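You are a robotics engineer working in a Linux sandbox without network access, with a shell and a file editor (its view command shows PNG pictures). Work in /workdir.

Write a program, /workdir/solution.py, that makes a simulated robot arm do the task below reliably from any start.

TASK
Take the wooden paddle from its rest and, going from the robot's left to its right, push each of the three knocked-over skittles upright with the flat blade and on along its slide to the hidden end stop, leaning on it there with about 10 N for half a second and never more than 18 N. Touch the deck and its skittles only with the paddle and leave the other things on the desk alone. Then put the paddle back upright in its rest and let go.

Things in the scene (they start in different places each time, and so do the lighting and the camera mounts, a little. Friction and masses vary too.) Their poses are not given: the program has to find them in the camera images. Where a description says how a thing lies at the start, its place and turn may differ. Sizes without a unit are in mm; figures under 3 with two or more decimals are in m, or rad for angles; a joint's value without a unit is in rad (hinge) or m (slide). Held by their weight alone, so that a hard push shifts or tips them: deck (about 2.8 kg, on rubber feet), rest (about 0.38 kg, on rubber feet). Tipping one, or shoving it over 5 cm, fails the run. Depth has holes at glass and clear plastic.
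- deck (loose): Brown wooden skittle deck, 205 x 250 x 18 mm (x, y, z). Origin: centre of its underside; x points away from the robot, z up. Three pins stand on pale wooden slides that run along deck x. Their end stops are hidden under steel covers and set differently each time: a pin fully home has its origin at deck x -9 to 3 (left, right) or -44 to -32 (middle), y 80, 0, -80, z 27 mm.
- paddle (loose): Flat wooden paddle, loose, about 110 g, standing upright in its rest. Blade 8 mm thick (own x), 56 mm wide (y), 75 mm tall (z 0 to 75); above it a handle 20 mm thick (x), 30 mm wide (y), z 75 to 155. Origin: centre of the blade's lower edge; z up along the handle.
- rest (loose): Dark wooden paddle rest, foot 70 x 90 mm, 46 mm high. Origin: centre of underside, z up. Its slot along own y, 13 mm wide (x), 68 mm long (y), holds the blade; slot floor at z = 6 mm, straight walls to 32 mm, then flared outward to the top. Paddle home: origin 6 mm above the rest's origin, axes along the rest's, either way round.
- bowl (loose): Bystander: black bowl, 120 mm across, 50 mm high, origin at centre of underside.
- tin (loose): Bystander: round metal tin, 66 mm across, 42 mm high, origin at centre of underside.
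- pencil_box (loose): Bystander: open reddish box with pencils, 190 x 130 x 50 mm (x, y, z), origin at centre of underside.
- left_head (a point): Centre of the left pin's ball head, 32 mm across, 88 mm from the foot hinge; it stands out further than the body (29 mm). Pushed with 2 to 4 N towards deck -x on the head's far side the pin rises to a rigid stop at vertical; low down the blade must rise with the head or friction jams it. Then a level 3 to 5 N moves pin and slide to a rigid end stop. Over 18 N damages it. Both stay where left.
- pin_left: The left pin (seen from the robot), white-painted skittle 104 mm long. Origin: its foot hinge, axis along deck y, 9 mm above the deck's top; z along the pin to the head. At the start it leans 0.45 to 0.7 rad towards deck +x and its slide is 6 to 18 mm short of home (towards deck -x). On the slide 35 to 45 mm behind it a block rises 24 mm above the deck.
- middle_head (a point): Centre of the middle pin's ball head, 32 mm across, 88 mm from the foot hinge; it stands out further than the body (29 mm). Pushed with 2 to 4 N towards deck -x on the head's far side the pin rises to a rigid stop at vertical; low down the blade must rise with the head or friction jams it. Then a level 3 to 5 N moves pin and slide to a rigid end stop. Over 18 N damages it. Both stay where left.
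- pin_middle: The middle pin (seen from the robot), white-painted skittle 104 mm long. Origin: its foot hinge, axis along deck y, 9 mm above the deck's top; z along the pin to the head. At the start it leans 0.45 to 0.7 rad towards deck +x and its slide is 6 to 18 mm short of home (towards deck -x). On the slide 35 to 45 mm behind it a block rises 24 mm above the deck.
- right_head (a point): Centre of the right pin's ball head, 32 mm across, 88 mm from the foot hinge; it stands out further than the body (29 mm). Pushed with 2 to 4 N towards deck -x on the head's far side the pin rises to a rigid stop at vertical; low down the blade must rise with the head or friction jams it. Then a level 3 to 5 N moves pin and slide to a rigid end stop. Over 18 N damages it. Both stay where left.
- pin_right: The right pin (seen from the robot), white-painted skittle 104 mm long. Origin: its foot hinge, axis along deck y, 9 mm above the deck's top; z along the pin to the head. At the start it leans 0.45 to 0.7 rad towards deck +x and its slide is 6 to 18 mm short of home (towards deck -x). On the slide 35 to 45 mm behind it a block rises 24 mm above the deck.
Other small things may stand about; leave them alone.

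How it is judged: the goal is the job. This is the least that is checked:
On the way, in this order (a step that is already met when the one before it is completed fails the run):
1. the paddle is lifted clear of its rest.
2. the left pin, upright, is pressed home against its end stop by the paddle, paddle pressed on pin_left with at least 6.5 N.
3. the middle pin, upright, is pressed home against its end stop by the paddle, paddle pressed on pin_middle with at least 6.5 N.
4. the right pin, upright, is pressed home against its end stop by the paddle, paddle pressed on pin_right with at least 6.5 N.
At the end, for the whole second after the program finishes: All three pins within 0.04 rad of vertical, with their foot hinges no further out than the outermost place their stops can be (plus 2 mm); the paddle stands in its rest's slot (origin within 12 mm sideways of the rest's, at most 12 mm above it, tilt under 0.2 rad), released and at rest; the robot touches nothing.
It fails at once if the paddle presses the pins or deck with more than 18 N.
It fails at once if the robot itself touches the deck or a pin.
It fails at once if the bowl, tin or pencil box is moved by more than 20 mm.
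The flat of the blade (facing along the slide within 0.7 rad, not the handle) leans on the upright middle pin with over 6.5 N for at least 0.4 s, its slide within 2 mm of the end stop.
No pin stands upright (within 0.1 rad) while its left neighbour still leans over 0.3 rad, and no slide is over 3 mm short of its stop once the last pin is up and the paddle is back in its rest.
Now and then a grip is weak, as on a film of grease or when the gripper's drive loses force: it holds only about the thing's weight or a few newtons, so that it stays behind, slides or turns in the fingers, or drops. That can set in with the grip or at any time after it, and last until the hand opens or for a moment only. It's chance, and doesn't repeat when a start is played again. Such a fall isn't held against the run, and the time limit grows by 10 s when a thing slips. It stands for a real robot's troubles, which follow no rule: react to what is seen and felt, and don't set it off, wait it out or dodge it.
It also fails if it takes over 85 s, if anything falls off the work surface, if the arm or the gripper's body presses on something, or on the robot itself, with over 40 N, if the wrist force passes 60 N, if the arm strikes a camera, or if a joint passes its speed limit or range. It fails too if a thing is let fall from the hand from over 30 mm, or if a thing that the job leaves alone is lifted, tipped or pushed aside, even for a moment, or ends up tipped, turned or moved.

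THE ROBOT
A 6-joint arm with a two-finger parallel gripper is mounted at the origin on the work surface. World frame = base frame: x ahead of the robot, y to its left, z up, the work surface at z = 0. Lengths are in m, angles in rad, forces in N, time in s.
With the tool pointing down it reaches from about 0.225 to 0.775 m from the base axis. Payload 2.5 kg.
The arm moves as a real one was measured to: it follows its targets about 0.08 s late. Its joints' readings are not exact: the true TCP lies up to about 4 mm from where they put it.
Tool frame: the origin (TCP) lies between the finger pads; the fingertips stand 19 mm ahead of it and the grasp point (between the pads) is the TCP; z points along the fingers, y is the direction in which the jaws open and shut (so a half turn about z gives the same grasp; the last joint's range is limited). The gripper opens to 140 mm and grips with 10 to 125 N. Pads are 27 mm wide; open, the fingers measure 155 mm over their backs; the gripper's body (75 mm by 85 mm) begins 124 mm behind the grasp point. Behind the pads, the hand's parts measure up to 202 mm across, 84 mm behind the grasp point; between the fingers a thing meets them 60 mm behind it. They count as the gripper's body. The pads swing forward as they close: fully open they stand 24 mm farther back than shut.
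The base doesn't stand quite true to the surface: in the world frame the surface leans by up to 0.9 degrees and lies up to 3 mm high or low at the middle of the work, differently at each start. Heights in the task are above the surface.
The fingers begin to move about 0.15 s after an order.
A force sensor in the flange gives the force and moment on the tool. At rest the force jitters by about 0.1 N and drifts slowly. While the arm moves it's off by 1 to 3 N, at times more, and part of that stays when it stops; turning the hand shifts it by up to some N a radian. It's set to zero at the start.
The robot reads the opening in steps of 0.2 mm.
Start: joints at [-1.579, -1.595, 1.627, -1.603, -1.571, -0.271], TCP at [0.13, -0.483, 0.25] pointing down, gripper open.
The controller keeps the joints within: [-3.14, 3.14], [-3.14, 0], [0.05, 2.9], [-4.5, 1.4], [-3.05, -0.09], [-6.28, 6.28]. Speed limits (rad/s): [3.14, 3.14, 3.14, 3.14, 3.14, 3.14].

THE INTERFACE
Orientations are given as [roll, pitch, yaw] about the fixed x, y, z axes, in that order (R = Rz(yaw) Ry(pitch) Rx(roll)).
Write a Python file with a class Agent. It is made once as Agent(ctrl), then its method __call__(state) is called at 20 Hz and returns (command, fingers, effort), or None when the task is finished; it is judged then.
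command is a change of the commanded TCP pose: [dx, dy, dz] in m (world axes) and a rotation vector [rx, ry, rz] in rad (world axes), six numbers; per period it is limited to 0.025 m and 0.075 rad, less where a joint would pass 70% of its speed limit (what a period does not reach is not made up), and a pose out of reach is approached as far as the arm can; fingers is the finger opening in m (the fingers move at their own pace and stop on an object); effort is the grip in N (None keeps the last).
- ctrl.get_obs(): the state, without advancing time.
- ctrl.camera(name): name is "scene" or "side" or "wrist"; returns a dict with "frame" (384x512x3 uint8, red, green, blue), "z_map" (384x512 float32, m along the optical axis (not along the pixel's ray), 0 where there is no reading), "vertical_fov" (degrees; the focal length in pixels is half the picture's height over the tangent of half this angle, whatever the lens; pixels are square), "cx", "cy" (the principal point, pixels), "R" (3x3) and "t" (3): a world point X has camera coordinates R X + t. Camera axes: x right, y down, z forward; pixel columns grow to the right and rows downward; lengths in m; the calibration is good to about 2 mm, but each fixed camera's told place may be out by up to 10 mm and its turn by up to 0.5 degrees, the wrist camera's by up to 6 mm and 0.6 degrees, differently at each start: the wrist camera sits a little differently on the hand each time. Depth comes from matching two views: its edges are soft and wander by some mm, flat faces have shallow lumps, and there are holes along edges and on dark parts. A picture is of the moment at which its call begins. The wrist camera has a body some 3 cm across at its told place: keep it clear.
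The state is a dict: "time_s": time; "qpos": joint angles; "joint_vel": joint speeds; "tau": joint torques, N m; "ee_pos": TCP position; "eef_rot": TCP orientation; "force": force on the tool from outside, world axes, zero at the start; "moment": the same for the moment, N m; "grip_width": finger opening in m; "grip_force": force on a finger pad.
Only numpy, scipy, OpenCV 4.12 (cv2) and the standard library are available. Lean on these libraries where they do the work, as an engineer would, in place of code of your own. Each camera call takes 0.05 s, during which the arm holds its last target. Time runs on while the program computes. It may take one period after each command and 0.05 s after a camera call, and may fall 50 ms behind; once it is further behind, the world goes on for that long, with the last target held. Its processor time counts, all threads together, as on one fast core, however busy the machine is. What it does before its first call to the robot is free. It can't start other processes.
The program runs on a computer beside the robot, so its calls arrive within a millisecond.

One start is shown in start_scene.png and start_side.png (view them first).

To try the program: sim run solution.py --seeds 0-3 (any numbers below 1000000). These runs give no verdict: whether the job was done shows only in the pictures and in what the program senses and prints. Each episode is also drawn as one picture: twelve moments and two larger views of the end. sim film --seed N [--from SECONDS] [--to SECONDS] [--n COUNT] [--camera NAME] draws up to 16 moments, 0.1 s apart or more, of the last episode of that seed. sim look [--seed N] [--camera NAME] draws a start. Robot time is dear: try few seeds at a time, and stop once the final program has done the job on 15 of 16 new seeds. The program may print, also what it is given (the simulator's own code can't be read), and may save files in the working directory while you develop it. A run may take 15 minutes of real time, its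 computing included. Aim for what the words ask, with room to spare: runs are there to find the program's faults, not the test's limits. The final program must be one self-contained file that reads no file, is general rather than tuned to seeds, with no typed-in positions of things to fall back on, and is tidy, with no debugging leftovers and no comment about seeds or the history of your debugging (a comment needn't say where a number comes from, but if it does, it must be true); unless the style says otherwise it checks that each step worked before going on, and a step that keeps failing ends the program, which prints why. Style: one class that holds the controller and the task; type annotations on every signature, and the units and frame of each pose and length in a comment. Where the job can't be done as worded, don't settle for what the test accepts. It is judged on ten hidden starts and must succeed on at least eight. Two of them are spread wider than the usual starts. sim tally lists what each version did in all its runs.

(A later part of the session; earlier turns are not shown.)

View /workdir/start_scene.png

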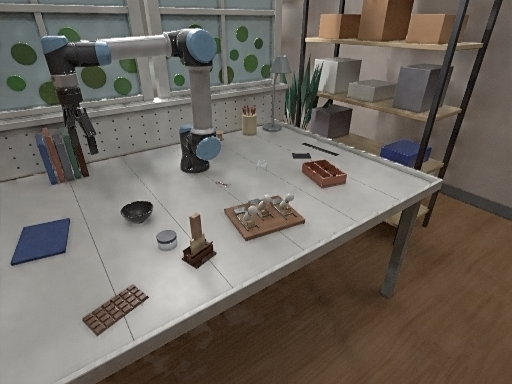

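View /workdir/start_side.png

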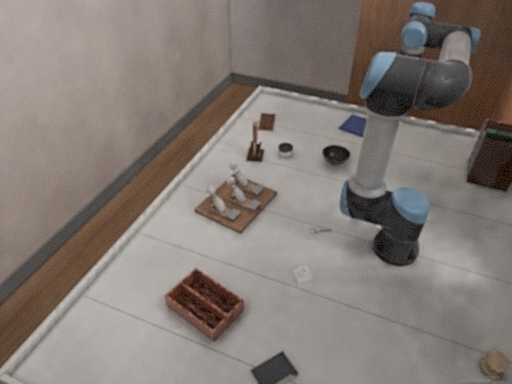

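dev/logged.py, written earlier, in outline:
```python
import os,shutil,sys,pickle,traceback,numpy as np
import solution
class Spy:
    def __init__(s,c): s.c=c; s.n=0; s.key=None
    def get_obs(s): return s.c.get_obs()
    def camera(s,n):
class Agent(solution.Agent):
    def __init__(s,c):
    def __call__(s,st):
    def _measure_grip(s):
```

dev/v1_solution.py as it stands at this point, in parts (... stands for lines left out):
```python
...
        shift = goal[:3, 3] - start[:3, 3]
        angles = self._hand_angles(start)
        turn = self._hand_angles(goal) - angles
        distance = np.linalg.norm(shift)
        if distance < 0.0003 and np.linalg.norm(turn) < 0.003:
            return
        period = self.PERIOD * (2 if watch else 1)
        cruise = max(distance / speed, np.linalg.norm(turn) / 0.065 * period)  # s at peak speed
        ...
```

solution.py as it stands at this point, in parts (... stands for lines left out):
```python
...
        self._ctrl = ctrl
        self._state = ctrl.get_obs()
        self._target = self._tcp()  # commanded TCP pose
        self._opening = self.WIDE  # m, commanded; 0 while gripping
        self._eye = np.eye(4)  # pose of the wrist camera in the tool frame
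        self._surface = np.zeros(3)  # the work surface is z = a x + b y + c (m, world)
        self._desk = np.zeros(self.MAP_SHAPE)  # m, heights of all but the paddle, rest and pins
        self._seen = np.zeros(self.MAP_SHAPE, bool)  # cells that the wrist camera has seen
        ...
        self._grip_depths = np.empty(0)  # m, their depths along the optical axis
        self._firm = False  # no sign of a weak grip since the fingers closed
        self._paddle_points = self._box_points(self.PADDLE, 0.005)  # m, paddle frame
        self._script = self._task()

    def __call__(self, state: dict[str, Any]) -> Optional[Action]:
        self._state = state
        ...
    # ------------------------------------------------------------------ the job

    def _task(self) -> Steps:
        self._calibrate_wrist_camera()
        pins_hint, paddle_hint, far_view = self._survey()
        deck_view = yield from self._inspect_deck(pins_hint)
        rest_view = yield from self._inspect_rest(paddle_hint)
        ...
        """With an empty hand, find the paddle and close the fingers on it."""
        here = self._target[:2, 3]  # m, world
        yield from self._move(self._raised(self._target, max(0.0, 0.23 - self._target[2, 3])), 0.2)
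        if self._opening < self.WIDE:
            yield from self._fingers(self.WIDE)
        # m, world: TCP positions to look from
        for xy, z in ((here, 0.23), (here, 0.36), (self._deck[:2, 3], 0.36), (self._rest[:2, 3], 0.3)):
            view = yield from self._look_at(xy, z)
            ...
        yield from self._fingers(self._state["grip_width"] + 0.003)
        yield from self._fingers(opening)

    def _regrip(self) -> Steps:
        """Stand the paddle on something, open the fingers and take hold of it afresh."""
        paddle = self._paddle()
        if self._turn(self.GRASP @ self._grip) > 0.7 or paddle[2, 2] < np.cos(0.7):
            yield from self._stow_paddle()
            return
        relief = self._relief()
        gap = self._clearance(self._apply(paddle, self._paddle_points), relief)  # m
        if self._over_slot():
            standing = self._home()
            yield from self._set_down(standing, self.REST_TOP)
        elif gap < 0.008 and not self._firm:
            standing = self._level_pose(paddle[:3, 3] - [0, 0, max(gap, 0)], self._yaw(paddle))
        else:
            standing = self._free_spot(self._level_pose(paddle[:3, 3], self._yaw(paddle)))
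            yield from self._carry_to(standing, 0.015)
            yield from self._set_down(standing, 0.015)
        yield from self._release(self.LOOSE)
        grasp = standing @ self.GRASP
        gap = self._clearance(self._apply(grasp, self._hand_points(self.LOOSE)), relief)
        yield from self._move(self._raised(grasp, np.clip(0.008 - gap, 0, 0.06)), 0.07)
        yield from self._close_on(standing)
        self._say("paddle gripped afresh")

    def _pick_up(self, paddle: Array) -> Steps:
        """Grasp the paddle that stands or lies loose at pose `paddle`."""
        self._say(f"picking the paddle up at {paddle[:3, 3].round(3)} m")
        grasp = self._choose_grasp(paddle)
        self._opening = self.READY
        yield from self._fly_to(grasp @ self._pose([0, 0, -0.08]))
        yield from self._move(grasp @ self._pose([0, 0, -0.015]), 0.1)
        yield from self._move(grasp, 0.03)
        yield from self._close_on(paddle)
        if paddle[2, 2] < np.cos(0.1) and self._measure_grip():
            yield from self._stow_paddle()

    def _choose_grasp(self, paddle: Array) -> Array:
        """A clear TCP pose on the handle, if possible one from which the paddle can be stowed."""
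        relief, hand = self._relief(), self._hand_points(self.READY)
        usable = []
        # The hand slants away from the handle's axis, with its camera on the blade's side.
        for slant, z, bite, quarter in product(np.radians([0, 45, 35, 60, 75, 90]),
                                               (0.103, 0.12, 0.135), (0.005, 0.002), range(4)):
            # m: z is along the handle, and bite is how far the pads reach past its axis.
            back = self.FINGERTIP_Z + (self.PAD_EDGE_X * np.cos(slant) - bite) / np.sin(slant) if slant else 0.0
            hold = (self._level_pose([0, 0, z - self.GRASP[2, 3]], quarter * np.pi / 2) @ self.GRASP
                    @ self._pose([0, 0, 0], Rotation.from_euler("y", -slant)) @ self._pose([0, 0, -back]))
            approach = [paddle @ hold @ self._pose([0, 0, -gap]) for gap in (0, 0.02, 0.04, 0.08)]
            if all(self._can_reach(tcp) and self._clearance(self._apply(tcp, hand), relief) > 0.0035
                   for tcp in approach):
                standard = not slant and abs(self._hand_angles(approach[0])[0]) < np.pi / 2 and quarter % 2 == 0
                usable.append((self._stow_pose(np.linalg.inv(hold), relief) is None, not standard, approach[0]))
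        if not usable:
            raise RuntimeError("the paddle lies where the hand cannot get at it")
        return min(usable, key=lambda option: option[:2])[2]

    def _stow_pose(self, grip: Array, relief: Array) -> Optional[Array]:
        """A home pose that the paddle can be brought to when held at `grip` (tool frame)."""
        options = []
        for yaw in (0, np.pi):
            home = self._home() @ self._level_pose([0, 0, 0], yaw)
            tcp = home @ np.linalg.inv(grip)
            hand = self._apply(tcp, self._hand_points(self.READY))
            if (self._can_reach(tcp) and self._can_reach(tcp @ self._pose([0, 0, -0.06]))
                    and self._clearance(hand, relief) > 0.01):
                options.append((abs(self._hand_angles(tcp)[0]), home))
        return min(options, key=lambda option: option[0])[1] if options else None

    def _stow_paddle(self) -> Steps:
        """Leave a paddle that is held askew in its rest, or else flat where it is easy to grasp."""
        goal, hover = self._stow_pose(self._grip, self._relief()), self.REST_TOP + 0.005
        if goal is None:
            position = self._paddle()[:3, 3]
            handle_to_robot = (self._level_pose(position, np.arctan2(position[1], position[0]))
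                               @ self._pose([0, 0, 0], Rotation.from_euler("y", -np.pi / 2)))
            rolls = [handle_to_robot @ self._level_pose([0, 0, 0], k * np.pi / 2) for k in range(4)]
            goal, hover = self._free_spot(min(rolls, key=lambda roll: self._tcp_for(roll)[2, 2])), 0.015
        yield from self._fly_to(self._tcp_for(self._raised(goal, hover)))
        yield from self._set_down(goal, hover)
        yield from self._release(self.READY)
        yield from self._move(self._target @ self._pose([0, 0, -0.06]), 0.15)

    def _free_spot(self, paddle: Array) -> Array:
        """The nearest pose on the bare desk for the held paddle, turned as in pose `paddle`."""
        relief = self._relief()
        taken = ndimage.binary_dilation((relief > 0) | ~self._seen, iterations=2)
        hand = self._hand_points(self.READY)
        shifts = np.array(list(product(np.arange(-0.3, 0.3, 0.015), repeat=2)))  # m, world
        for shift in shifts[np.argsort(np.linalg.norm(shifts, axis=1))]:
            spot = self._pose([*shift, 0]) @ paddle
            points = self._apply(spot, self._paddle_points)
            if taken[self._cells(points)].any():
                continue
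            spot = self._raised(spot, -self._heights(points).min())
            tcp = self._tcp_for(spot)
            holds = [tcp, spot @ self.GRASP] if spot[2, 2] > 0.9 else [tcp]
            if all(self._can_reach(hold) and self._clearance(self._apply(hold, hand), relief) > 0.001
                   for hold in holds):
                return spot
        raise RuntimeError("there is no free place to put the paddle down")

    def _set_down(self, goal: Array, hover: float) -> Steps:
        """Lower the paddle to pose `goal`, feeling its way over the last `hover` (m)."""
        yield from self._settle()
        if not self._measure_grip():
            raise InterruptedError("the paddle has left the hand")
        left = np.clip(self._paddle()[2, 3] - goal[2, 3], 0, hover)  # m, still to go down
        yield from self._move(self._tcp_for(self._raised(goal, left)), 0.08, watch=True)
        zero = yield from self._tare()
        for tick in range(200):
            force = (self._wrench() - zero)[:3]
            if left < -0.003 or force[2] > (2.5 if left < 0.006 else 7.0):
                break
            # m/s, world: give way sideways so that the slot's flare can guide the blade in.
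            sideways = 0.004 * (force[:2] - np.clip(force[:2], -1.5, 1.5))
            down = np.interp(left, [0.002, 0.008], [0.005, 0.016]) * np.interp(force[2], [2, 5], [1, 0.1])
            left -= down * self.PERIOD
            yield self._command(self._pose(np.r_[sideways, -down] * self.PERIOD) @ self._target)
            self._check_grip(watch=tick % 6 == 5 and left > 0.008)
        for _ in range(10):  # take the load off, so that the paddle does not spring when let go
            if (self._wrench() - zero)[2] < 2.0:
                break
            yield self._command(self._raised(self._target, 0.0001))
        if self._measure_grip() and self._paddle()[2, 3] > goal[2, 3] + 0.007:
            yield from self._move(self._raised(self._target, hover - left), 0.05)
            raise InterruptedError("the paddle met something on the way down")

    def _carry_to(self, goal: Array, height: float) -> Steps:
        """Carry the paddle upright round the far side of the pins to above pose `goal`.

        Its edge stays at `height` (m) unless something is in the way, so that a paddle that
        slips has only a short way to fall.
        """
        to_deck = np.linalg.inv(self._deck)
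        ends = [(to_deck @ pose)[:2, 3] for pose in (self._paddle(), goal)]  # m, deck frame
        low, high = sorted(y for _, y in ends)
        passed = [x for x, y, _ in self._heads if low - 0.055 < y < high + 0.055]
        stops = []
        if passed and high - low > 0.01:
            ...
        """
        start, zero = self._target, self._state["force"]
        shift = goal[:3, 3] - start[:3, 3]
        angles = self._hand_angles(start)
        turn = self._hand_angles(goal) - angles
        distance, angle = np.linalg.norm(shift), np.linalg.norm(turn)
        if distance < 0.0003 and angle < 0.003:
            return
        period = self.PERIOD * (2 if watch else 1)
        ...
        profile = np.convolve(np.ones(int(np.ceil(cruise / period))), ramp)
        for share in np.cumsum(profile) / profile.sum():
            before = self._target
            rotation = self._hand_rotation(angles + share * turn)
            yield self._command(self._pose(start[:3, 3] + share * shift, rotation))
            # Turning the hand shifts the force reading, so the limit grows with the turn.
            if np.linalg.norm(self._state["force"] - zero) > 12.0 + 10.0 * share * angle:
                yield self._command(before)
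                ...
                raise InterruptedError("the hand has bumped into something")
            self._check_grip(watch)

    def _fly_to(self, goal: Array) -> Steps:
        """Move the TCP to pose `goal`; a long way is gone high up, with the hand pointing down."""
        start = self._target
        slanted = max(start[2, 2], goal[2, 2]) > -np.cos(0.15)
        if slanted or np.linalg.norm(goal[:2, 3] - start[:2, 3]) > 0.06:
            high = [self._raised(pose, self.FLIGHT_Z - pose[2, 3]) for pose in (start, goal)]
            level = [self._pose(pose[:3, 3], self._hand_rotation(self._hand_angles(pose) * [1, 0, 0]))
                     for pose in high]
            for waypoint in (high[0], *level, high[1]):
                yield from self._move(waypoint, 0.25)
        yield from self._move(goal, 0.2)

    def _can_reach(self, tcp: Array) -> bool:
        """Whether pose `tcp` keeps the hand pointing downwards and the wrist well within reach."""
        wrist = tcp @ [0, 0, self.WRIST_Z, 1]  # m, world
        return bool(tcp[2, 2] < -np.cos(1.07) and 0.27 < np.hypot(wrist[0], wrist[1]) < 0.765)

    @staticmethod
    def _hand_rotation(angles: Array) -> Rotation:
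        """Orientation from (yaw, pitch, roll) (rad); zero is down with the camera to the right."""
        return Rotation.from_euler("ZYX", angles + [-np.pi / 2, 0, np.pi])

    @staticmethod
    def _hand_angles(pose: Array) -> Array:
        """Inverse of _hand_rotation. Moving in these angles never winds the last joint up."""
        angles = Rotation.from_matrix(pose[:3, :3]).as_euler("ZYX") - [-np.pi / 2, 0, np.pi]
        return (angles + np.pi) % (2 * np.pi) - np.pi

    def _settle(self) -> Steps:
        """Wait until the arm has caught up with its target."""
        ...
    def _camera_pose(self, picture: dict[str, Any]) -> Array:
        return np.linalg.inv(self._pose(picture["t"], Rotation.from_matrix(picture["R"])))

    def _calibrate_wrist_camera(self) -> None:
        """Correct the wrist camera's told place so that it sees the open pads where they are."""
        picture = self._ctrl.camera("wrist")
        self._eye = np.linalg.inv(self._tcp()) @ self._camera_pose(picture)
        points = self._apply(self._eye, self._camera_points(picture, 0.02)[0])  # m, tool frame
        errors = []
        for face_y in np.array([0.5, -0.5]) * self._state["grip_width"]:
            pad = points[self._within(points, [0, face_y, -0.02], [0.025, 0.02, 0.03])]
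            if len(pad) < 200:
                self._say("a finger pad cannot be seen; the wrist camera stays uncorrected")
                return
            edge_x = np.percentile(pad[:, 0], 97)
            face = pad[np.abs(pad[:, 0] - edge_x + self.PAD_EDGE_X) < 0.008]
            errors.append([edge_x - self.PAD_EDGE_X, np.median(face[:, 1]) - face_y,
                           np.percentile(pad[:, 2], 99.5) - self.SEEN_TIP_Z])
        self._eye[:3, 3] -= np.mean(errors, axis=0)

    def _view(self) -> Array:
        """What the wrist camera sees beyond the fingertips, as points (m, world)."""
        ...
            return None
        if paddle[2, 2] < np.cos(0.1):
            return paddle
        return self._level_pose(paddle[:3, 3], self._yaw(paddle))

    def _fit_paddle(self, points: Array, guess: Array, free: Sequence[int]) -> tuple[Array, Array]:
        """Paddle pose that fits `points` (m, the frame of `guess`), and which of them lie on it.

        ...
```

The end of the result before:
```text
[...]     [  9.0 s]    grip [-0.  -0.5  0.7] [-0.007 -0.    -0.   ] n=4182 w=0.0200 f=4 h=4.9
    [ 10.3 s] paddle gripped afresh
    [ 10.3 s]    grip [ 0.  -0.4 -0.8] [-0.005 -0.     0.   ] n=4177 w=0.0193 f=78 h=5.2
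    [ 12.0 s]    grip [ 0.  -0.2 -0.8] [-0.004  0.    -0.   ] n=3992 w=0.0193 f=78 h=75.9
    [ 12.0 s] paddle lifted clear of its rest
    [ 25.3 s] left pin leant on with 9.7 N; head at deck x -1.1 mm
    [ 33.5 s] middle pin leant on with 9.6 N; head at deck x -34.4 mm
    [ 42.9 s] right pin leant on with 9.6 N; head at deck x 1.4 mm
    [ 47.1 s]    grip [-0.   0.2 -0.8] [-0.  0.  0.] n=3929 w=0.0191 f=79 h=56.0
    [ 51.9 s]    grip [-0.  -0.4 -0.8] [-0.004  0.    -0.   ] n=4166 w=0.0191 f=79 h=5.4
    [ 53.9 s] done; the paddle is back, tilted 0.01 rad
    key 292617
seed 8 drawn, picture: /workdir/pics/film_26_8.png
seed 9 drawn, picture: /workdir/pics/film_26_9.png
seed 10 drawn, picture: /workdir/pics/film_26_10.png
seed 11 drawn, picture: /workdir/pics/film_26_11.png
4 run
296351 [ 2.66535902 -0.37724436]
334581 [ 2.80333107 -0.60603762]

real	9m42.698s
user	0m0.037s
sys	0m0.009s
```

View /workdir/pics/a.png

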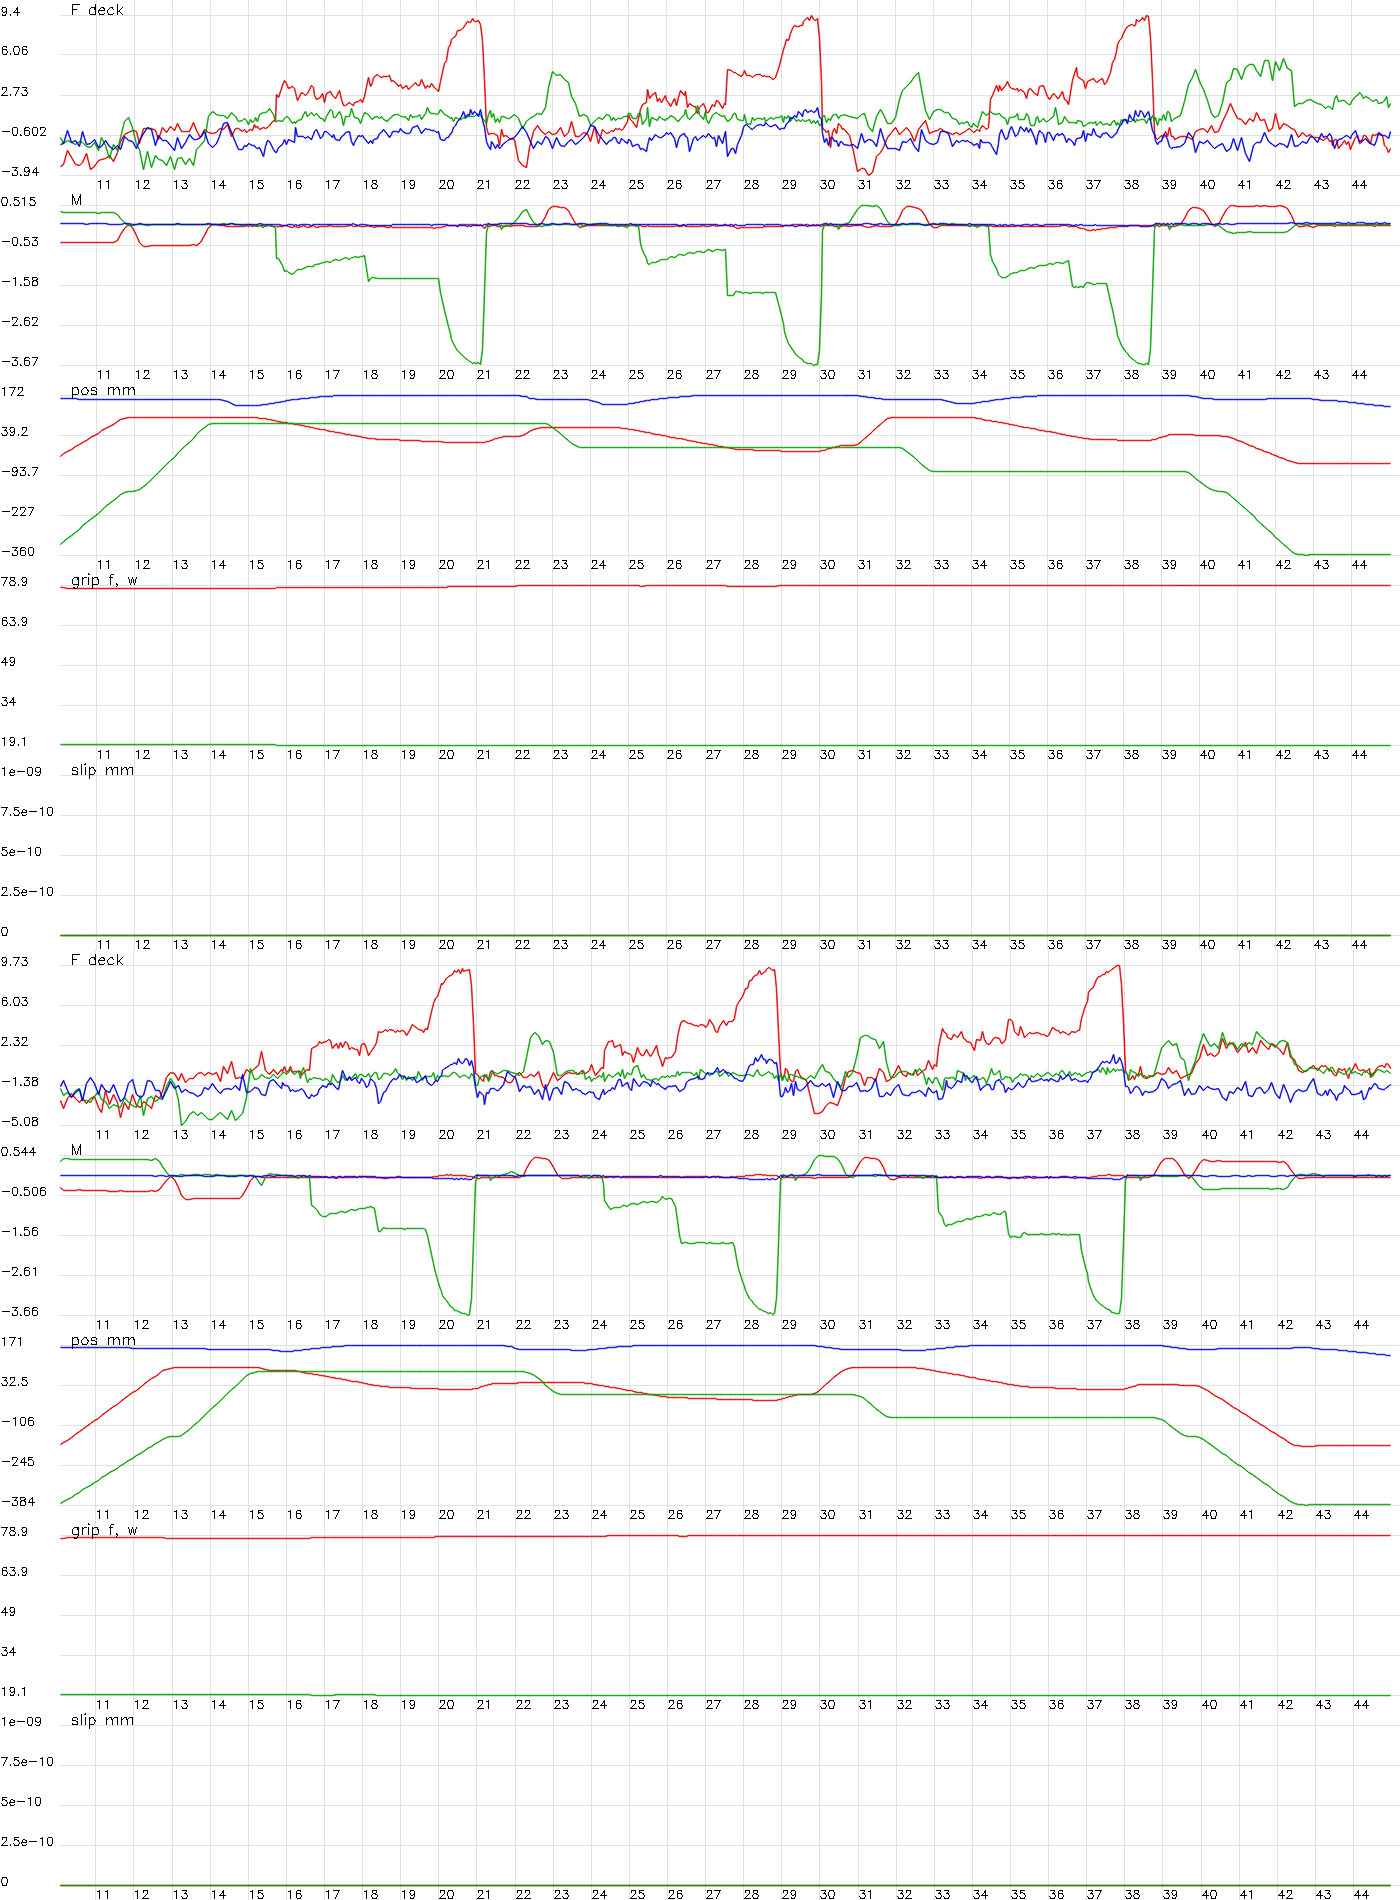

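```bash
cd /workdir; sim film --seed 10 --from 12.5 --to 44 --n 16 --camera wrist; ls data; sim film --seed 10 --from 13 --to 44 --n 16 --camera side
```

```text
picture: /workdir/pics/part_0_10.png
p1_307144.pkl
p1_309283.pkl
p1_316487.pkl
p1_327747.pkl
r_292617
r_292617.pkl
r_296351
r_296351.pkl
r_319116
r_319116.pkl
r_322631
r_322631.pkl
r_334581
r_334581.pkl
r_347842
s0_1038_316487.pkl
s0_1040_327747.pkl
s0_1041_309283.pkl
s0_1044_307144.pkl
s0_1547_312792.pkl
s0_1550_318059.pkl
s0_1553_322631.pkl
s0_1556_319116.pkl
picture: /workdir/pics/part_1_10.png
```

View /workdir/pics/part_0_10.png

View /workdir/pics/part_1_10.png

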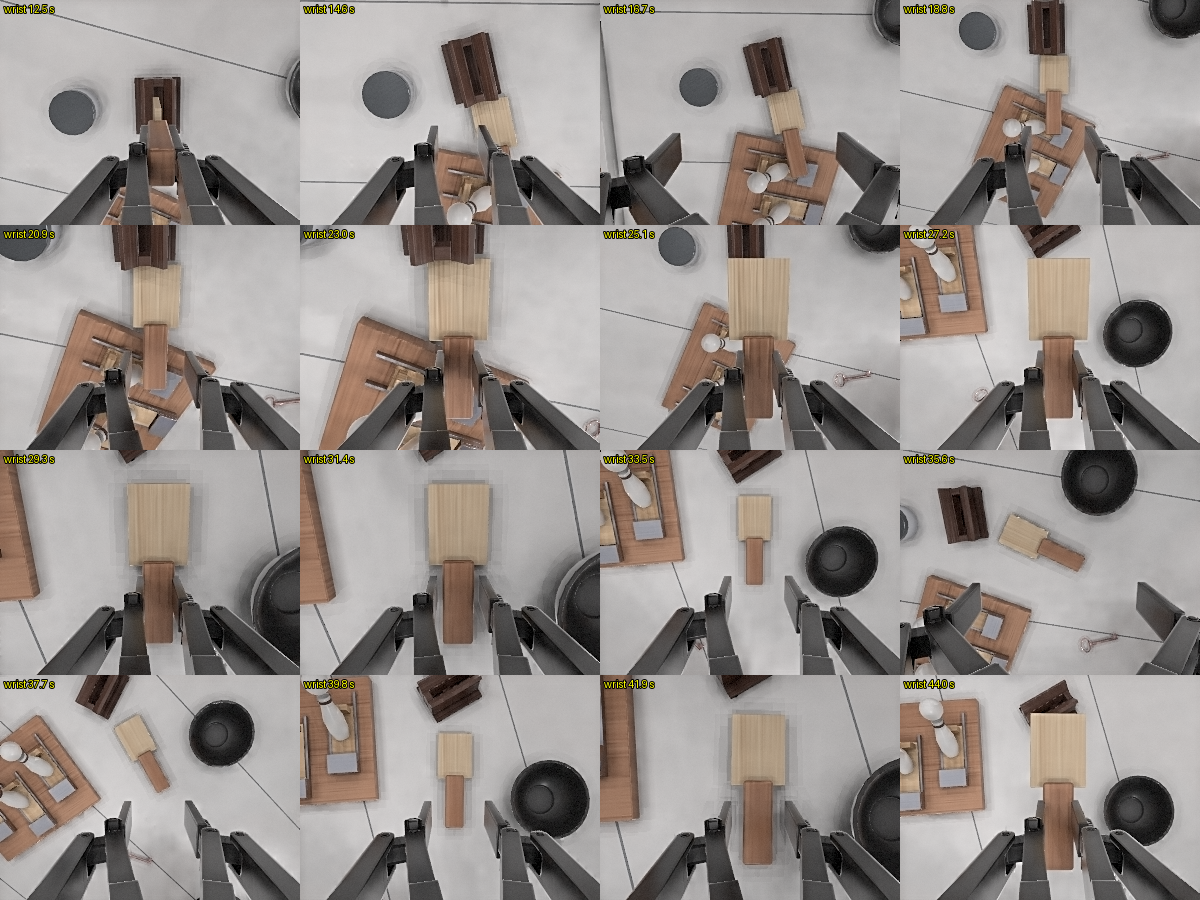

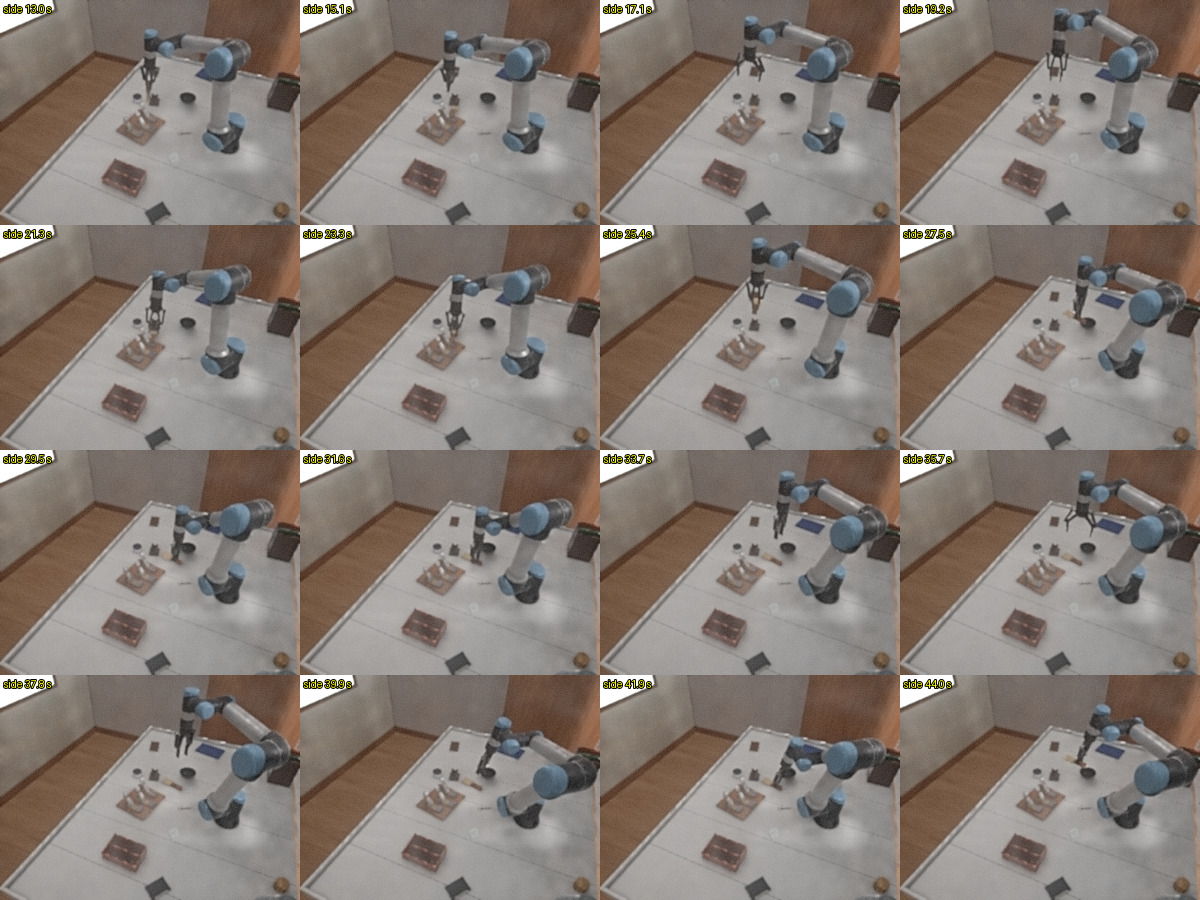

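```bash
cd /workdir; python3 - <<'E'
s=open('solution.py').read()
a=s.index("    def _regrip(self"); b=s.index("    def _set_down")
s=s[:a]+'''    def _regrip(self) -> Steps:
        """Stand the paddle on something, open the fingers and take hold of it afresh."""
        paddle, relief = self._paddle(), self._relief()
        if self._turn(self.GRASP @ self._grip) > 0.7 or paddle[2, 2] < np.cos(0.7):
            yield from self._stow_paddle()
            return
        standing = self._level_pose(paddle[:3, 3], self._yaw(paddle))
        offset = (np.linalg.inv(self._rest) @ paddle)[:3, 3]  # m, rest frame
        if self._over_slot() or (np.linalg.norm(offset[:2]) < 0.09 and offset[2] > self.REST_TOP - 0.006):
            standing = self._home()
            if not self._over_slot():
                yield from self._carry_to(standing, self.REST_TOP)
            yield from self._set_down(standing, self.REST_TOP)
        elif self._firm or not self._has_landed(relief):
            standing = self._free_spot([standing], [self.GRASP], relief)
            yield from self._carry_to(standing, 0.015)
            yield from self._set_down(standing, 0.015)
        yield from self._release(self.LOOSE)
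        # Beside a pin the hand cannot go all the way down; the next regrip makes up for that.
        grasp = standing @ self.GRASP
        gap = self._clearance(self._apply(grasp, self._hand_points(self.LOOSE)), relief)  # m
        yield from self._move(self._raised(grasp, np.clip(0.008 - gap, 0, 0.06)), 0.07)
        yield from self._close_on(standing)
        self._say("paddle gripped afresh")

    def _has_landed(self, relief: Array) -> bool:
        """Whether the paddle has slid down onto something and is best let go of right there."""
        edge = self._paddle_points[self._paddle_points[:, 2] == 0]  # m, paddle frame
        gaps = [self._clearance(self._apply(self._paddle(), edge[side * edge[:, 1] > 0.014]), relief)
                for side in (-1, 1)]  # m, under either end of the blade's edge
        slid = -(self.GRASP @ self._grip)[2, 3]  # m, along the fingers
        return bool((slid > 0.01 and max(gaps) < 0.005) or (slid > 0.035 and min(gaps) < 0.005))

    def _pick_up(self, paddle: Array) -> Steps:
        """Grasp the paddle that stands or lies loose at pose `paddle`."""
        self._say(f"picking the paddle up at {paddle[:3, 3].round(3)} m")
        grasp = self._choose_grasp(paddle)
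        self._opening = self.READY
        yield from self._fly_to(grasp @ self._pose([0, 0, -0.08]))
        yield from self._reach_and_close(grasp, paddle)
        if paddle[2, 2] < np.cos(0.1):
            yield from self._stow_paddle()

    def _reach_and_close(self, grasp: Array, paddle: Array) -> Steps:
        """Ease the TCP into pose `grasp` and close on the loose paddle at pose `paddle`."""
        yield from self._move(grasp @ self._pose([0, 0, -0.012]), 0.15)
        yield from self._move(grasp, 0.03)
        yield from self._close_on(paddle)
        if not self._measure_grip():
            raise InterruptedError("the fingers have missed the paddle")

    def _hold(self, slant: float, quarter: int, z: float = 0.103, bite: float = 0.005) -> Array:
        """A pose of the TCP in the paddle frame, `quarter` turns round the handle from GRASP.

        The hand slants by `slant` (rad) from the handle's axis, its camera towards the blade.
        It aims at `z` (m, paddle frame), and slanted pads reach `bite` (m) past the axis.
        """
        back = self.FINGERTIP_Z + (self.PAD_EDGE_X * np.cos(slant) - bite) / np.sin(slant) if slant else 0.0
        return (self._level_pose([0, 0, z - self.GRASP[2, 3]], quarter * np.pi / 2) @ self.GRASP
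                @ self._pose([0, 0, 0], Rotation.from_euler("y", -slant)) @ self._pose([0, 0, -back]))

    def _choose_grasp(self, paddle: Array) -> Array:
        """A clear TCP pose on the handle, if possible one from which the paddle can be stowed."""
        relief, usable = self._relief(), []
        for slant, z, bite, quarter in product(np.radians([0, 45, 35, 55, 75, 90]),
                                               (0.103, 0.12, 0.135), (0.005, 0.002), range(4)):
            hold = self._hold(slant, quarter, z, bite)
            approach = (paddle @ hold @ self._pose([0, 0, -back]) for back in (0, 0.02, 0.04, 0.08))
            if all(self._hand_fits(tcp, relief, 0.0035) for tcp in approach):
                if self._stow_pose(hold, relief) is not None:
                    return paddle @ hold
                usable.append(paddle @ hold)
        if not usable:
            raise RuntimeError("the paddle lies where the hand cannot get at it")
        return usable[0]

    def _stow_pose(self, hold: Array, relief: Array) -> Optional[Array]:
        """A home pose that the paddle can be brought to with the TCP at `hold` (paddle frame)."""
        homes = [self._home() @ self._level_pose([0, 0, 0], yaw) for yaw in (0, np.pi)]
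        homes = [home for home in homes if self._hand_fits(home @ hold, relief, 0.01)
                 and self._hand_fits(home @ hold @ self._pose([0, 0, -0.06]), relief, 0.01)]
        return min(homes, key=lambda home: abs(self._hand_angles(home @ hold)[0]), default=None)

    def _stow_paddle(self) -> Steps:
        """Leave a paddle that is held askew standing in its rest."""
        relief = self._relief()
        if self._stow_pose(np.linalg.inv(self._grip), relief) is None:
            yield from self._change_hold(relief)
        home = self._stow_pose(np.linalg.inv(self._grip), relief)
        if home is None:
            raise InterruptedError("the paddle cannot be brought to its rest in this hold")
        yield from self._fly_to(self._tcp_for(self._raised(home, self.REST_TOP + 0.005)))
        yield from self._set_down(home, self.REST_TOP)
        yield from self._release(self.READY)
        yield from self._move(self._target @ self._pose([0, 0, -0.05]), 0.2)
        self._say("paddle stood in its rest again")

    def _change_hold(self, relief: Array) -> Steps:
        """Lay the paddle flat on the bare desk and take it at a slant that lets it be stowed."""
        holds = [self._hold(slant, quarter) for slant in np.radians([45, 35, 55]) for quarter in range(4)]
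        holds = [hold for hold in holds if self._stow_pose(hold, relief) is not None]
        if not holds:
            raise RuntimeError("the rest cannot be reached with a slanted hand")
        hold = min(holds, key=lambda hold: round(self._turn(self._grip @ hold), 0))
        paddle = self._paddle()
        heading = np.arctan2(paddle[1, 2], paddle[0, 2])  # rad, world: from blade to handle
        lying = []
        for swing in np.radians([0, 45, -45, 90, -90, 135, -135, 180]):
            rolls = [self._pose(paddle[:3, 3], Rotation.from_euler("ZYZ", [heading + swing, np.pi / 2, roll]))
                     for roll in np.arange(4) * np.pi / 2]
            lying.append(min(rolls, key=lambda roll: self._tcp_for(roll)[2, 2]))
        spot = self._free_spot(lying, [hold], relief)
        yield from self._fly_to(self._tcp_for(self._raised(spot, 0.012)))
        yield from self._set_down(spot, 0.012)
        spot = self._paddle()
        yield from self._fingers(self.READY)
        yield from self._move(self._raised(self._target, 0.02), 0.15)
        yield from self._reach_and_close(spot @ hold, spot)

    def _free_spot(self, poses: Sequence[Array], holds: Sequence[Array], relief: Array) -> Array:
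        """The nearest place on the bare desk for the held paddle, turned as in one of `poses`.

        The hand must fit there as it holds the paddle now, and at `holds` (paddle frame).
        """
        taken = ndimage.binary_dilation((relief > 0) | ~self._seen, iterations=2)
        shifts = np.array(list(product(np.arange(-20, 21) * 0.015, repeat=2)))  # m, world
        for shift, pose in product(shifts[np.argsort(np.linalg.norm(shifts, axis=1))], poses):
            spot = self._pose([*shift, 0]) @ pose
            points = self._apply(spot, self._paddle_points[::3])
            if not taken[self._cells(points)].any():
                spot = self._raised(spot, -self._heights(self._apply(spot, self._paddle_points)).min())
                if (self._hand_fits(self._tcp_for(spot), relief, 0.0)
                        and all(self._hand_fits(spot @ hold, relief, 0.004) for hold in holds)):
                    return spot
        raise RuntimeError("there is no free place to put the paddle down")

'''+s[b:]
a=s.index("    def _fly_to(self"); b=s.index("    @staticmethod\n    def _hand_rotation")
s=s[:a]+'''    def _fly_to(self, goal: Array) -> Steps:
        """Move the TCP to pose `goal`, going high up if it is far or the hand has to slant."""
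        start = self._target
        slanted = max(start[2, 2], goal[2, 2]) > -np.cos(0.15)
        if slanted or np.linalg.norm(goal[:2, 3] - start[:2, 3]) > 0.06:
            waypoints = [self._raised(pose, self.FLIGHT_Z - pose[2, 3]) for pose in (start, goal)]
            if not all(self._can_reach(self._between(*waypoints, share)) for share in np.linspace(0, 1, 9)):
                waypoints[1:1] = [self._pose(pose[:3, 3], self._hand_rotation(self._hand_angles(pose) * [1, 0, 0]))
                                  for pose in waypoints]
            for waypoint in waypoints:
                yield from self._move(waypoint, 0.3)
        yield from self._move(goal, 0.25)

    def _between(self, start: Array, goal: Array, share: float) -> Array:
        """The TCP pose that is `share` of the way from pose `start` to pose `goal`."""
        angles = (1 - share) * self._hand_angles(start) + share * self._hand_angles(goal)
        return self._pose((1 - share) * start[:3, 3] + share * goal[:3, 3], self._hand_rotation(angles))

    def _can_reach(self, tcp: Array) -> bool:
        """Whether pose `tcp` keeps the hand pointing downwards and the wrist well within reach."""
        wrist = tcp @ [0, 0, self.WRIST_Z, 1]  # m, world
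        return bool(tcp[2, 2] < -np.cos(1.07) and 0.27 < np.hypot(wrist[0], wrist[1]) < 0.765)

    def _hand_fits(self, tcp: Array, relief: Array, margin: float) -> bool:
        """Whether the opened hand can be at pose `tcp`, over `margin` (m) above `relief`."""
        return self._can_reach(tcp) and self._clearance(self._apply(tcp, self._open_hand), relief) > margin

'''+s[b:]
s=s.replace('''        angles = self._hand_angles(start)
        turn = self._hand_angles(goal) - angles
        distance, angle = np.linalg.norm(shift), np.linalg.norm(turn)
''','''        distance = np.linalg.norm(shift)
        angle = np.linalg.norm(self._hand_angles(goal) - self._hand_angles(start))
''').replace('''            rotation = self._hand_rotation(angles + share * turn)
            yield self._command(self._pose(start[:3, 3] + share * shift, rotation))
''','''            yield self._command(self._between(start, goal, share))
''')
s=s.replace('''        self._script = self._task()
''','''        self._open_hand = self._hand_points(self.READY)  # m, tool frame
        self._script = self._task()
''').replace("        self._eye = np.eye(4)  # pose of the wrist camera in the tool frame\n","        self._eye = self._calibrate_wrist_camera()  # pose of the wrist camera in the tool frame\n")
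s=s.replace("        self._calibrate_wrist_camera()\n        pins_hint","        pins_hint")
s=s.replace('''    def _calibrate_wrist_camera(self) -> None:
        """Correct the wrist camera's told place so that it sees the open pads where they are."""''','''    def _calibrate_wrist_camera(self) -> Array:
        """The wrist camera's pose (tool frame), shifted so that it sees the pads where they are."""''')
s=s.replace('''        self._eye = np.linalg.inv(self._tcp()) @ self._camera_pose(picture)
        points = self._apply(self._eye, self._camera_points(picture, 0.02)[0])''','''        told = np.linalg.inv(self._tcp()) @ self._camera_pose(picture)
        points = self._apply(told, self._camera_points(picture, 0.02)[0])''').replace('''uncorrected")
                return
''','''uncorrected")
                return told
''').replace("        self._eye[:3, 3] -= np.mean(errors, axis=0)\n","        return self._pose(-np.mean(errors, axis=0)) @ told\n")
s=s.replace('''        if self._opening < self.WIDE:
            yield from self._fingers(self.WIDE)
''','''        self._opening = self.WIDE
''')
s=s.replace('''        return self._level_pose(paddle[:3, 3], self._yaw(paddle))

    def _fit_paddle''','''        return self._level_pose(paddle[:3, 3], np.arctan(np.tan(self._yaw(paddle))))

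    def _fit_paddle''')
s=s.replace("np.interp(left, [0.002, 0.008], [0.005, 0.016])","np.interp(left, [0.002, 0.006], [0.006, 0.018])")
open('solution.py','w').write(s)
E
cat > dev/fault.py <<'E'
# development only: loosens my own fingers to imitate weak grips
import sys,json,numpy as np
sys.path.insert(0,'/workdir/dev')
import logged
class Agent(logged.Agent):
    plan=None; phase='idle'
    def __call__(s,st):
        if s.plan is None and s.spy.key is not None:
            s.plan=json.load(open('/workdir/dev/faults.json')).get(str(s.spy.key),{}); print(s.plan)
        p=s.plan
        if p and s.phase=='idle' and s._opening==0 and s._firm and sum(s._pressed)>=p.get('n',0):
            x,y,z=(np.linalg.inv(s._deck)@s._paddle())[:3,3]
            if eval(p['when']): s.phase='on'; s.t0=st['time_s']; s.w=st['grip_width']; s._say(f'FAULT at {x:.3f} {y:.3f} {z:.3f}')
        if s.phase=='on' and p['kind']=='grease': st=dict(st,grip_width=s.w,grip_force=78.)
        a=super().__call__(st)
        if s.phase=='on' and a is not None:
            if (p['kind']=='grease' and a[1]>0) or st['time_s']-s.t0>p.get('dur',99): s.phase='over'
            elif p['kind']=='grease': a=(a[0],s.w+.0016,a[2])
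            else: a=(a[0],p.get('w',.09),a[2])
        if a is not None and st['time_s']>94: s._script=iter(())
        return a
E
cat > dev/faults.json <<'E'
{"316487":{"kind":"grease","when":"-0.06<y<0"},
 "327747":{"kind":"grease","when":"-0.4<y<-0.2"},
 "309283":{"kind":"grease","n":1,"when":"abs(y)<.003 and x<-0.005"},
 "307144":{"kind":"drop","dur":1.0,"w":0.13,"when":"-0.3<y<-0.2"}}
E
rm -rf data/r_*; time sim run dev/fault.py --seeds 0-3
```

```text
seed 0: ran (53.48 s, 0.07 s of it while the program computed)
  peaks (forces smoothed over 0.04 s; joint_speed as a share of its limit): {'wrist_N': 9.74, 'joint_speed': 0.4}
  printed:
    {'kind': 'grease', 'when': '-0.06<y<0'}
    [  6.1 s]    grip [0.  0.7 0. ] [ 0.003 -0.    -0.   ] n=4183 w=0.0193 f=78 h=5.8
    [  7.7 s]    grip [-0.   1.1 -0. ] [0.006 0.    0.   ] n=4048 w=0.0193 f=78 h=75.7
    [  7.7 s] paddle lifted clear of its rest
    [  8.9 s] FAULT at 0.163 -0.050 0.056
    [  9.3 s] the paddle has slipped; recovering
    [  9.5 s]    grip [  0.   -8.2 -56. ] [ 0.009  0.    -0.   ] n=1999 w=0.0193 f=78 h=0.0
    [ 12.0 s] paddle gripped afresh
    [ 12.0 s]    grip [-0.   1.8 -0.3] [0.004 0.    0.   ] n=4135 w=0.0193 f=78 h=-0.3
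    [ 12.2 s] the grip has lost its force; recovering
    [ 12.3 s]    grip [-0.   1.6 -0.3] [ 0.003  0.    -0.   ] n=4106 w=0.0198 f=18 h=0.2
    [ 13.6 s]    grip [-0.   2.3 -0.3] [0.008 0.    0.   ] n=4083 w=0.0198 f=18 h=15.0
    [ 15.6 s]    grip [0.  1.2 0.1] [ 0.001  0.    -0.   ] n=4131 w=0.0198 f=18 h=0.1
    [ 16.9 s] paddle gripped afresh
    [ 16.9 s]    grip [ 0.  -1.  -0.6] [-0. -0.  0.] n=4095 w=0.0193 f=78 h=-0.4
    [ 26.5 s] left pin leant on with 9.6 N; head at deck x -6.1 mm
    [ 35.8 s] middle pin leant on with 9.6 N; head at deck x -37.3 mm
    [ 44.0 s] right pin leant on with 9.6 N; head at deck x 0.2 mm
    [ 46.0 s]    grip [ 0.  -0.1 -0.6] [ 0.006 -0.    -0.   ] n=3959 w=0.0191 f=79 h=56.0
    [ 50.1 s]    grip [ 0.  -0.3 -0.6] [0.006 0.    0.   ] n=4086 w=0.0191 f=79 h=6.2
    [ 52.1 s] done; the paddle is back, tilted 0.02 rad
    key 316487
seed 1: ran (57.12 s, 0.07 s of it while the program computed)
  peaks (forces smoothed over 0.04 s; joint_speed as a share of its limit): {'wrist_N': 9.79, 'joint_speed': 0.38}
  printed:
    {'kind': 'grease', 'when': '-0.4<y<-0.2'}
    [  7.5 s]    grip [-0.  -0.3 -0.3] [-0.008  0.     0.   ] n=4300 w=0.0193 f=78 h=5.7
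    [  9.2 s]    grip [ 0.   0.3 -0.3] [-0.004 -0.    -0.   ] n=4226 w=0.0193 f=78 h=76.0
    [  9.2 s] paddle lifted clear of its rest
    [ 10.8 s] FAULT at -0.169 -0.397 0.059
    [ 11.2 s] the paddle has slipped; recovering
    [ 11.4 s]    grip [  0.   -3.5 -55.5] [-0.086  0.     0.   ] n=2488 w=0.0193 f=78 h=2.5
    [ 13.8 s] paddle gripped afresh
    [ 13.9 s]    grip [ 0.  -0.3 -3.1] [-0.007 -0.    -0.   ] n=4184 w=0.0193 f=78 h=-0.6
    [ 26.9 s] left pin leant on with 9.6 N; head at deck x -1.3 mm
    [ 35.2 s] middle pin leant on with 9.6 N; head at deck x -32.1 mm
    [ 44.5 s] right pin leant on with 9.6 N; head at deck x -3.6 mm
    [ 49.5 s]    grip [-0.   0.1 -3.1] [-0.003 -0.     0.   ] n=4055 w=0.0191 f=79 h=56.0
    [ 53.7 s]    grip [-0.  -0.3 -3.1] [-0.007  0.    -0.   ] n=4100 w=0.0191 f=79 h=5.9
    [ 55.8 s] done; the paddle is back, tilted 0.02 rad
    key 327747
seed 2: ran (83.03 s, 0.08 s of it while the program computed)
  peaks (forces smoothed over 0.04 s; joint_speed as a share of its limit): {'wrist_N': 9.81, 'joint_speed': 0.36}
  printed:
    {'kind': 'grease', 'n': 1, 'when': 'abs(y)<.003 and x<-0.005'}
    [  6.9 s]    grip [0.  0.2 0.6] [-0.002  0.    -0.   ] n=4151 w=0.0193 f=78 h=6.3
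    [  8.4 s]    grip [-0.   0.3  0.8] [-0.  0.  0.] n=4041 w=0.0193 f=78 h=75.8
    [  8.4 s] paddle lifted clear of its rest
    [ 12.6 s] the grip has lost its force; recovering
    [ 12.9 s]    grip [ 0.   4.4 -1.2] [0.029 0.    0.   ] n=3869 w=0.0198 f=16 h=54.0
    [ 12.9 s]    leg raised to 0.038 at [0.13  0.057]
    [ 14.8 s]    grip [ 0.   3.1 -1.8] [ 0.018 -0.     0.   ] n=3820 w=0.0198 f=16 h=37.2
    [ 17.8 s]    grip [0.  2.8 3.4] [ 0.012 -0.    -0.   ] n=4369 w=0.0198 f=16 h=2.5
    [ 19.1 s] paddle gripped afresh
    [ 19.1 s]    grip [ 0.  -0.7  2.3] [-0.011  0.     0.   ] n=4363 w=0.0193 f=78 h=2.5
    [ 28.1 s] left pin leant on with 9.6 N; head at deck x 1.9 mm
    [ 32.5 s] FAULT at -0.005 0.000 0.069
    [ 37.6 s] the paddle has slipped; recovering
    [ 37.7 s]    grip [ -0.   -1.  -39.2] [-0.012  0.     0.   ] n=2666 w=0.0191 f=78 h=26.1
    [ 39.5 s] paddle gripped afresh
    [ 40.0 s]    grip [  0.    0.1 -28.7] [-0.001  0.    -0.   ] n=2948 w=0.0202 f=6 h=26.3
    [ 40.0 s]    leg raised to 0.064 at [-0.006  0.016]
    [ 40.2 s] the grip has lost its force; recovering
    [ 40.7 s]    grip [  0.   -0.  -29.2] [-0.002 -0.    -0.   ] n=2969 w=0.0202 f=6 h=26.4
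    [ 42.0 s] paddle gripped afresh
    [ 42.5 s]    grip [  0.    0.4 -29.1] [ 0.002 -0.     0.   ] n=2996 w=0.0179 f=78 h=25.9
    [ 42.5 s]    leg raised to 0.064 at [-0.006  0.016]
    [ 44.1 s]    leg raised to 0.138 at [-0.134  0.016]
    [ 47.1 s]    grip [  0.  -0. -29.] [-0.004  0.     0.   ] n=2841 w=0.0179 f=78 h=138.1
    [ 51.0 s]    grip [  0.   -0.6 -29. ] [-0.008  0.     0.   ] n=3031 w=0.0179 f=78 h=0.0
    [ 53.0 s] paddle gripped afresh
    [ 53.1 s]    grip [-0.  -0.5 -0.4] [-0.007  0.    -0.   ] n=4151 w=0.0193 f=78 h=-0.2
    [ 53.1 s]    leg raised to 0.139 at [-0.006  0.016]
    [ 56.9 s]    leg raised to 0.064 at [-0.007  0.   ]
    [ 63.2 s] middle pin leant on with 9.5 N; head at deck x -41.2 mm
    [ 73.2 s] right pin leant on with 9.6 N; head at deck x -3.5 mm
    [ 75.6 s]    grip [-0.   0.4 -0.5] [0. 0. 0.] n=3987 w=0.0191 f=79 h=55.9
    [ 79.6 s]    grip [ 0.  -0.7 -0.4] [-0.01  0.    0.  ] n=4090 w=0.0191 f=79 h=6.5
    [ 81.7 s] done; the paddle is back, tilted 0.02 rad
    key 309283
seed 3: stopped at 85.00 s: out of time (85.0 s)
  peaks (forces smoothed over 0.04 s; joint_speed as a share of its limit): {'wrist_N': 9.74, 'joint_speed': 0.65}
  printed:
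    {'kind': 'drop', 'dur': 1.0, 'w': 0.13, 'when': '-0.3<y<-0.2'}
    [  7.0 s]    grip [ 0.  -0.6  1. ] [ 0.002  0.    -0.   ] n=4261 w=0.0193 f=78 h=6.9
    [  8.5 s]    grip [-0.  -0.6  1. ] [0.003 0.    0.   ] n=4199 w=0.0193 f=78 h=76.0
    [  8.5 s] paddle lifted clear of its rest
    [  9.1 s] the grip has lost its force; recovering
    [  9.3 s]    grip [ 0.  -0.2  1. ] [0.005 0.    0.   ] n=4244 w=0.0196 f=46 h=58.8
    [  9.5 s]    grip [-0.  -0.3  1. ] [ 0.006  0.    -0.   ] n=4241 w=0.0196 f=46 h=58.8
    [ 13.3 s]    grip [ 0.  -0.9  1.1] [0.001 0.    0.   ] n=4341 w=0.0196 f=46 h=7.2
    [ 14.7 s] paddle gripped afresh
    [ 14.7 s]    grip [0.  0.3 1. ] [ 0.006  0.    -0.   ] n=4286 w=0.0193 f=78 h=7.0
    [ 16.2 s]    grip [0.  0.1 1. ] [ 0.004 -0.     0.   ] n=4224 w=0.0193 f=78 h=75.9
    [ 16.2 s] paddle lifted clear of its rest
    [ 18.1 s] FAULT at 0.029 -0.298 0.055
    [ 18.5 s] the fingers have moved on the paddle; recovering
    [ 18.6 s]    grip [  0.   -8.1 -50.1] [-0.15 -0.    0.  ] n=1914 w=0.0791 f=0 h=4.9
    [ 21.6 s] paddle gripped afresh
    [ 23.1 s] picking the paddle up at [ 0.551 -0.184  0.007] m
    [ 29.5 s]    grip [  -0.  -105.7   89.4] [-1.21  -1.21  -1.208] n=7895 w=0.0258 f=79 h=10.3
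    [ 36.3 s]    grip [  -0.  -105.4   89.4] [-1.21  -1.21  -1.209] n=7778 w=0.0258 f=79 h=20.8
    [ 38.0 s]    grip [   0.  -105.3   89.2] [-1.209 -1.209 -1.209] n=7701 w=0.0258 f=79 h=9.1
    [ 41.4 s]    grip [ -0.  -69.7   5.2] [-0.62  -0.62  -1.481] n=5615 w=0.0251 f=78 h=6.9
    [ 48.0 s]    grip [  0.  -70.1   4.6] [-0.619 -0.619 -1.481] n=5418 w=0.0251 f=78 h=56.1
    [ 52.6 s]    grip [ -0.  -70.5   5.2] [-0.623 -0.623 -1.48 ] n=4810 w=0.0251 f=78 h=6.1
    [ 54.1 s] paddle stood in its rest again
    [ 60.0 s]    grip [ 0.  -2.5  0.9] [ 0.002  0.    -0.   ] n=4176 w=0.0191 f=78 h=6.9
    [ 60.2 s] the grip has lost its force; recovering
    [ 60.3 s]    grip [ 0. -2.  1.] [0.004 0.    0.   ] n=4311 w=0.0196 f=33 h=7.6
    [ 60.5 s]    grip [-0.  -2.5  1.1] [0.001 0.    0.   ] n=4215 w=0.0196 f=33 h=7.7
    [ 61.3 s]    grip [-0.  -1.7  1.2] [ 0.007  0.    -0.   ] n=4292 w=0.0196 f=33 h=7.2
    [ 62.6 s] paddle gripped afresh
    [ 62.7 s]    grip [0.  0.4 1. ] [ 0.002  0.    -0.   ] n=4276 w=0.0193 f=78 h=7.0
    [ 64.2 s]    grip [-0.   0.9  1. ] [ 0.007  0.    -0.   ] n=4205 w=0.0193 f=78 h=75.9
    [ 64.2 s] paddle lifted clear of its rest
    [ 76.7 s] left pin leant on with 9.6 N; head at deck x -3.9 mm
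seed 0 drawn, picture: /workdir/pics/film_30_0.png
seed 1 drawn, picture: /workdir/pics/film_30_1.png
seed 2 drawn, picture: /workdir/pics/film_30_2.png
seed 3 drawn, picture: /workdir/pics/film_30_3.png
4 run

real	11m37.717s
user	0m0.074s
sys	0m0.017s
```

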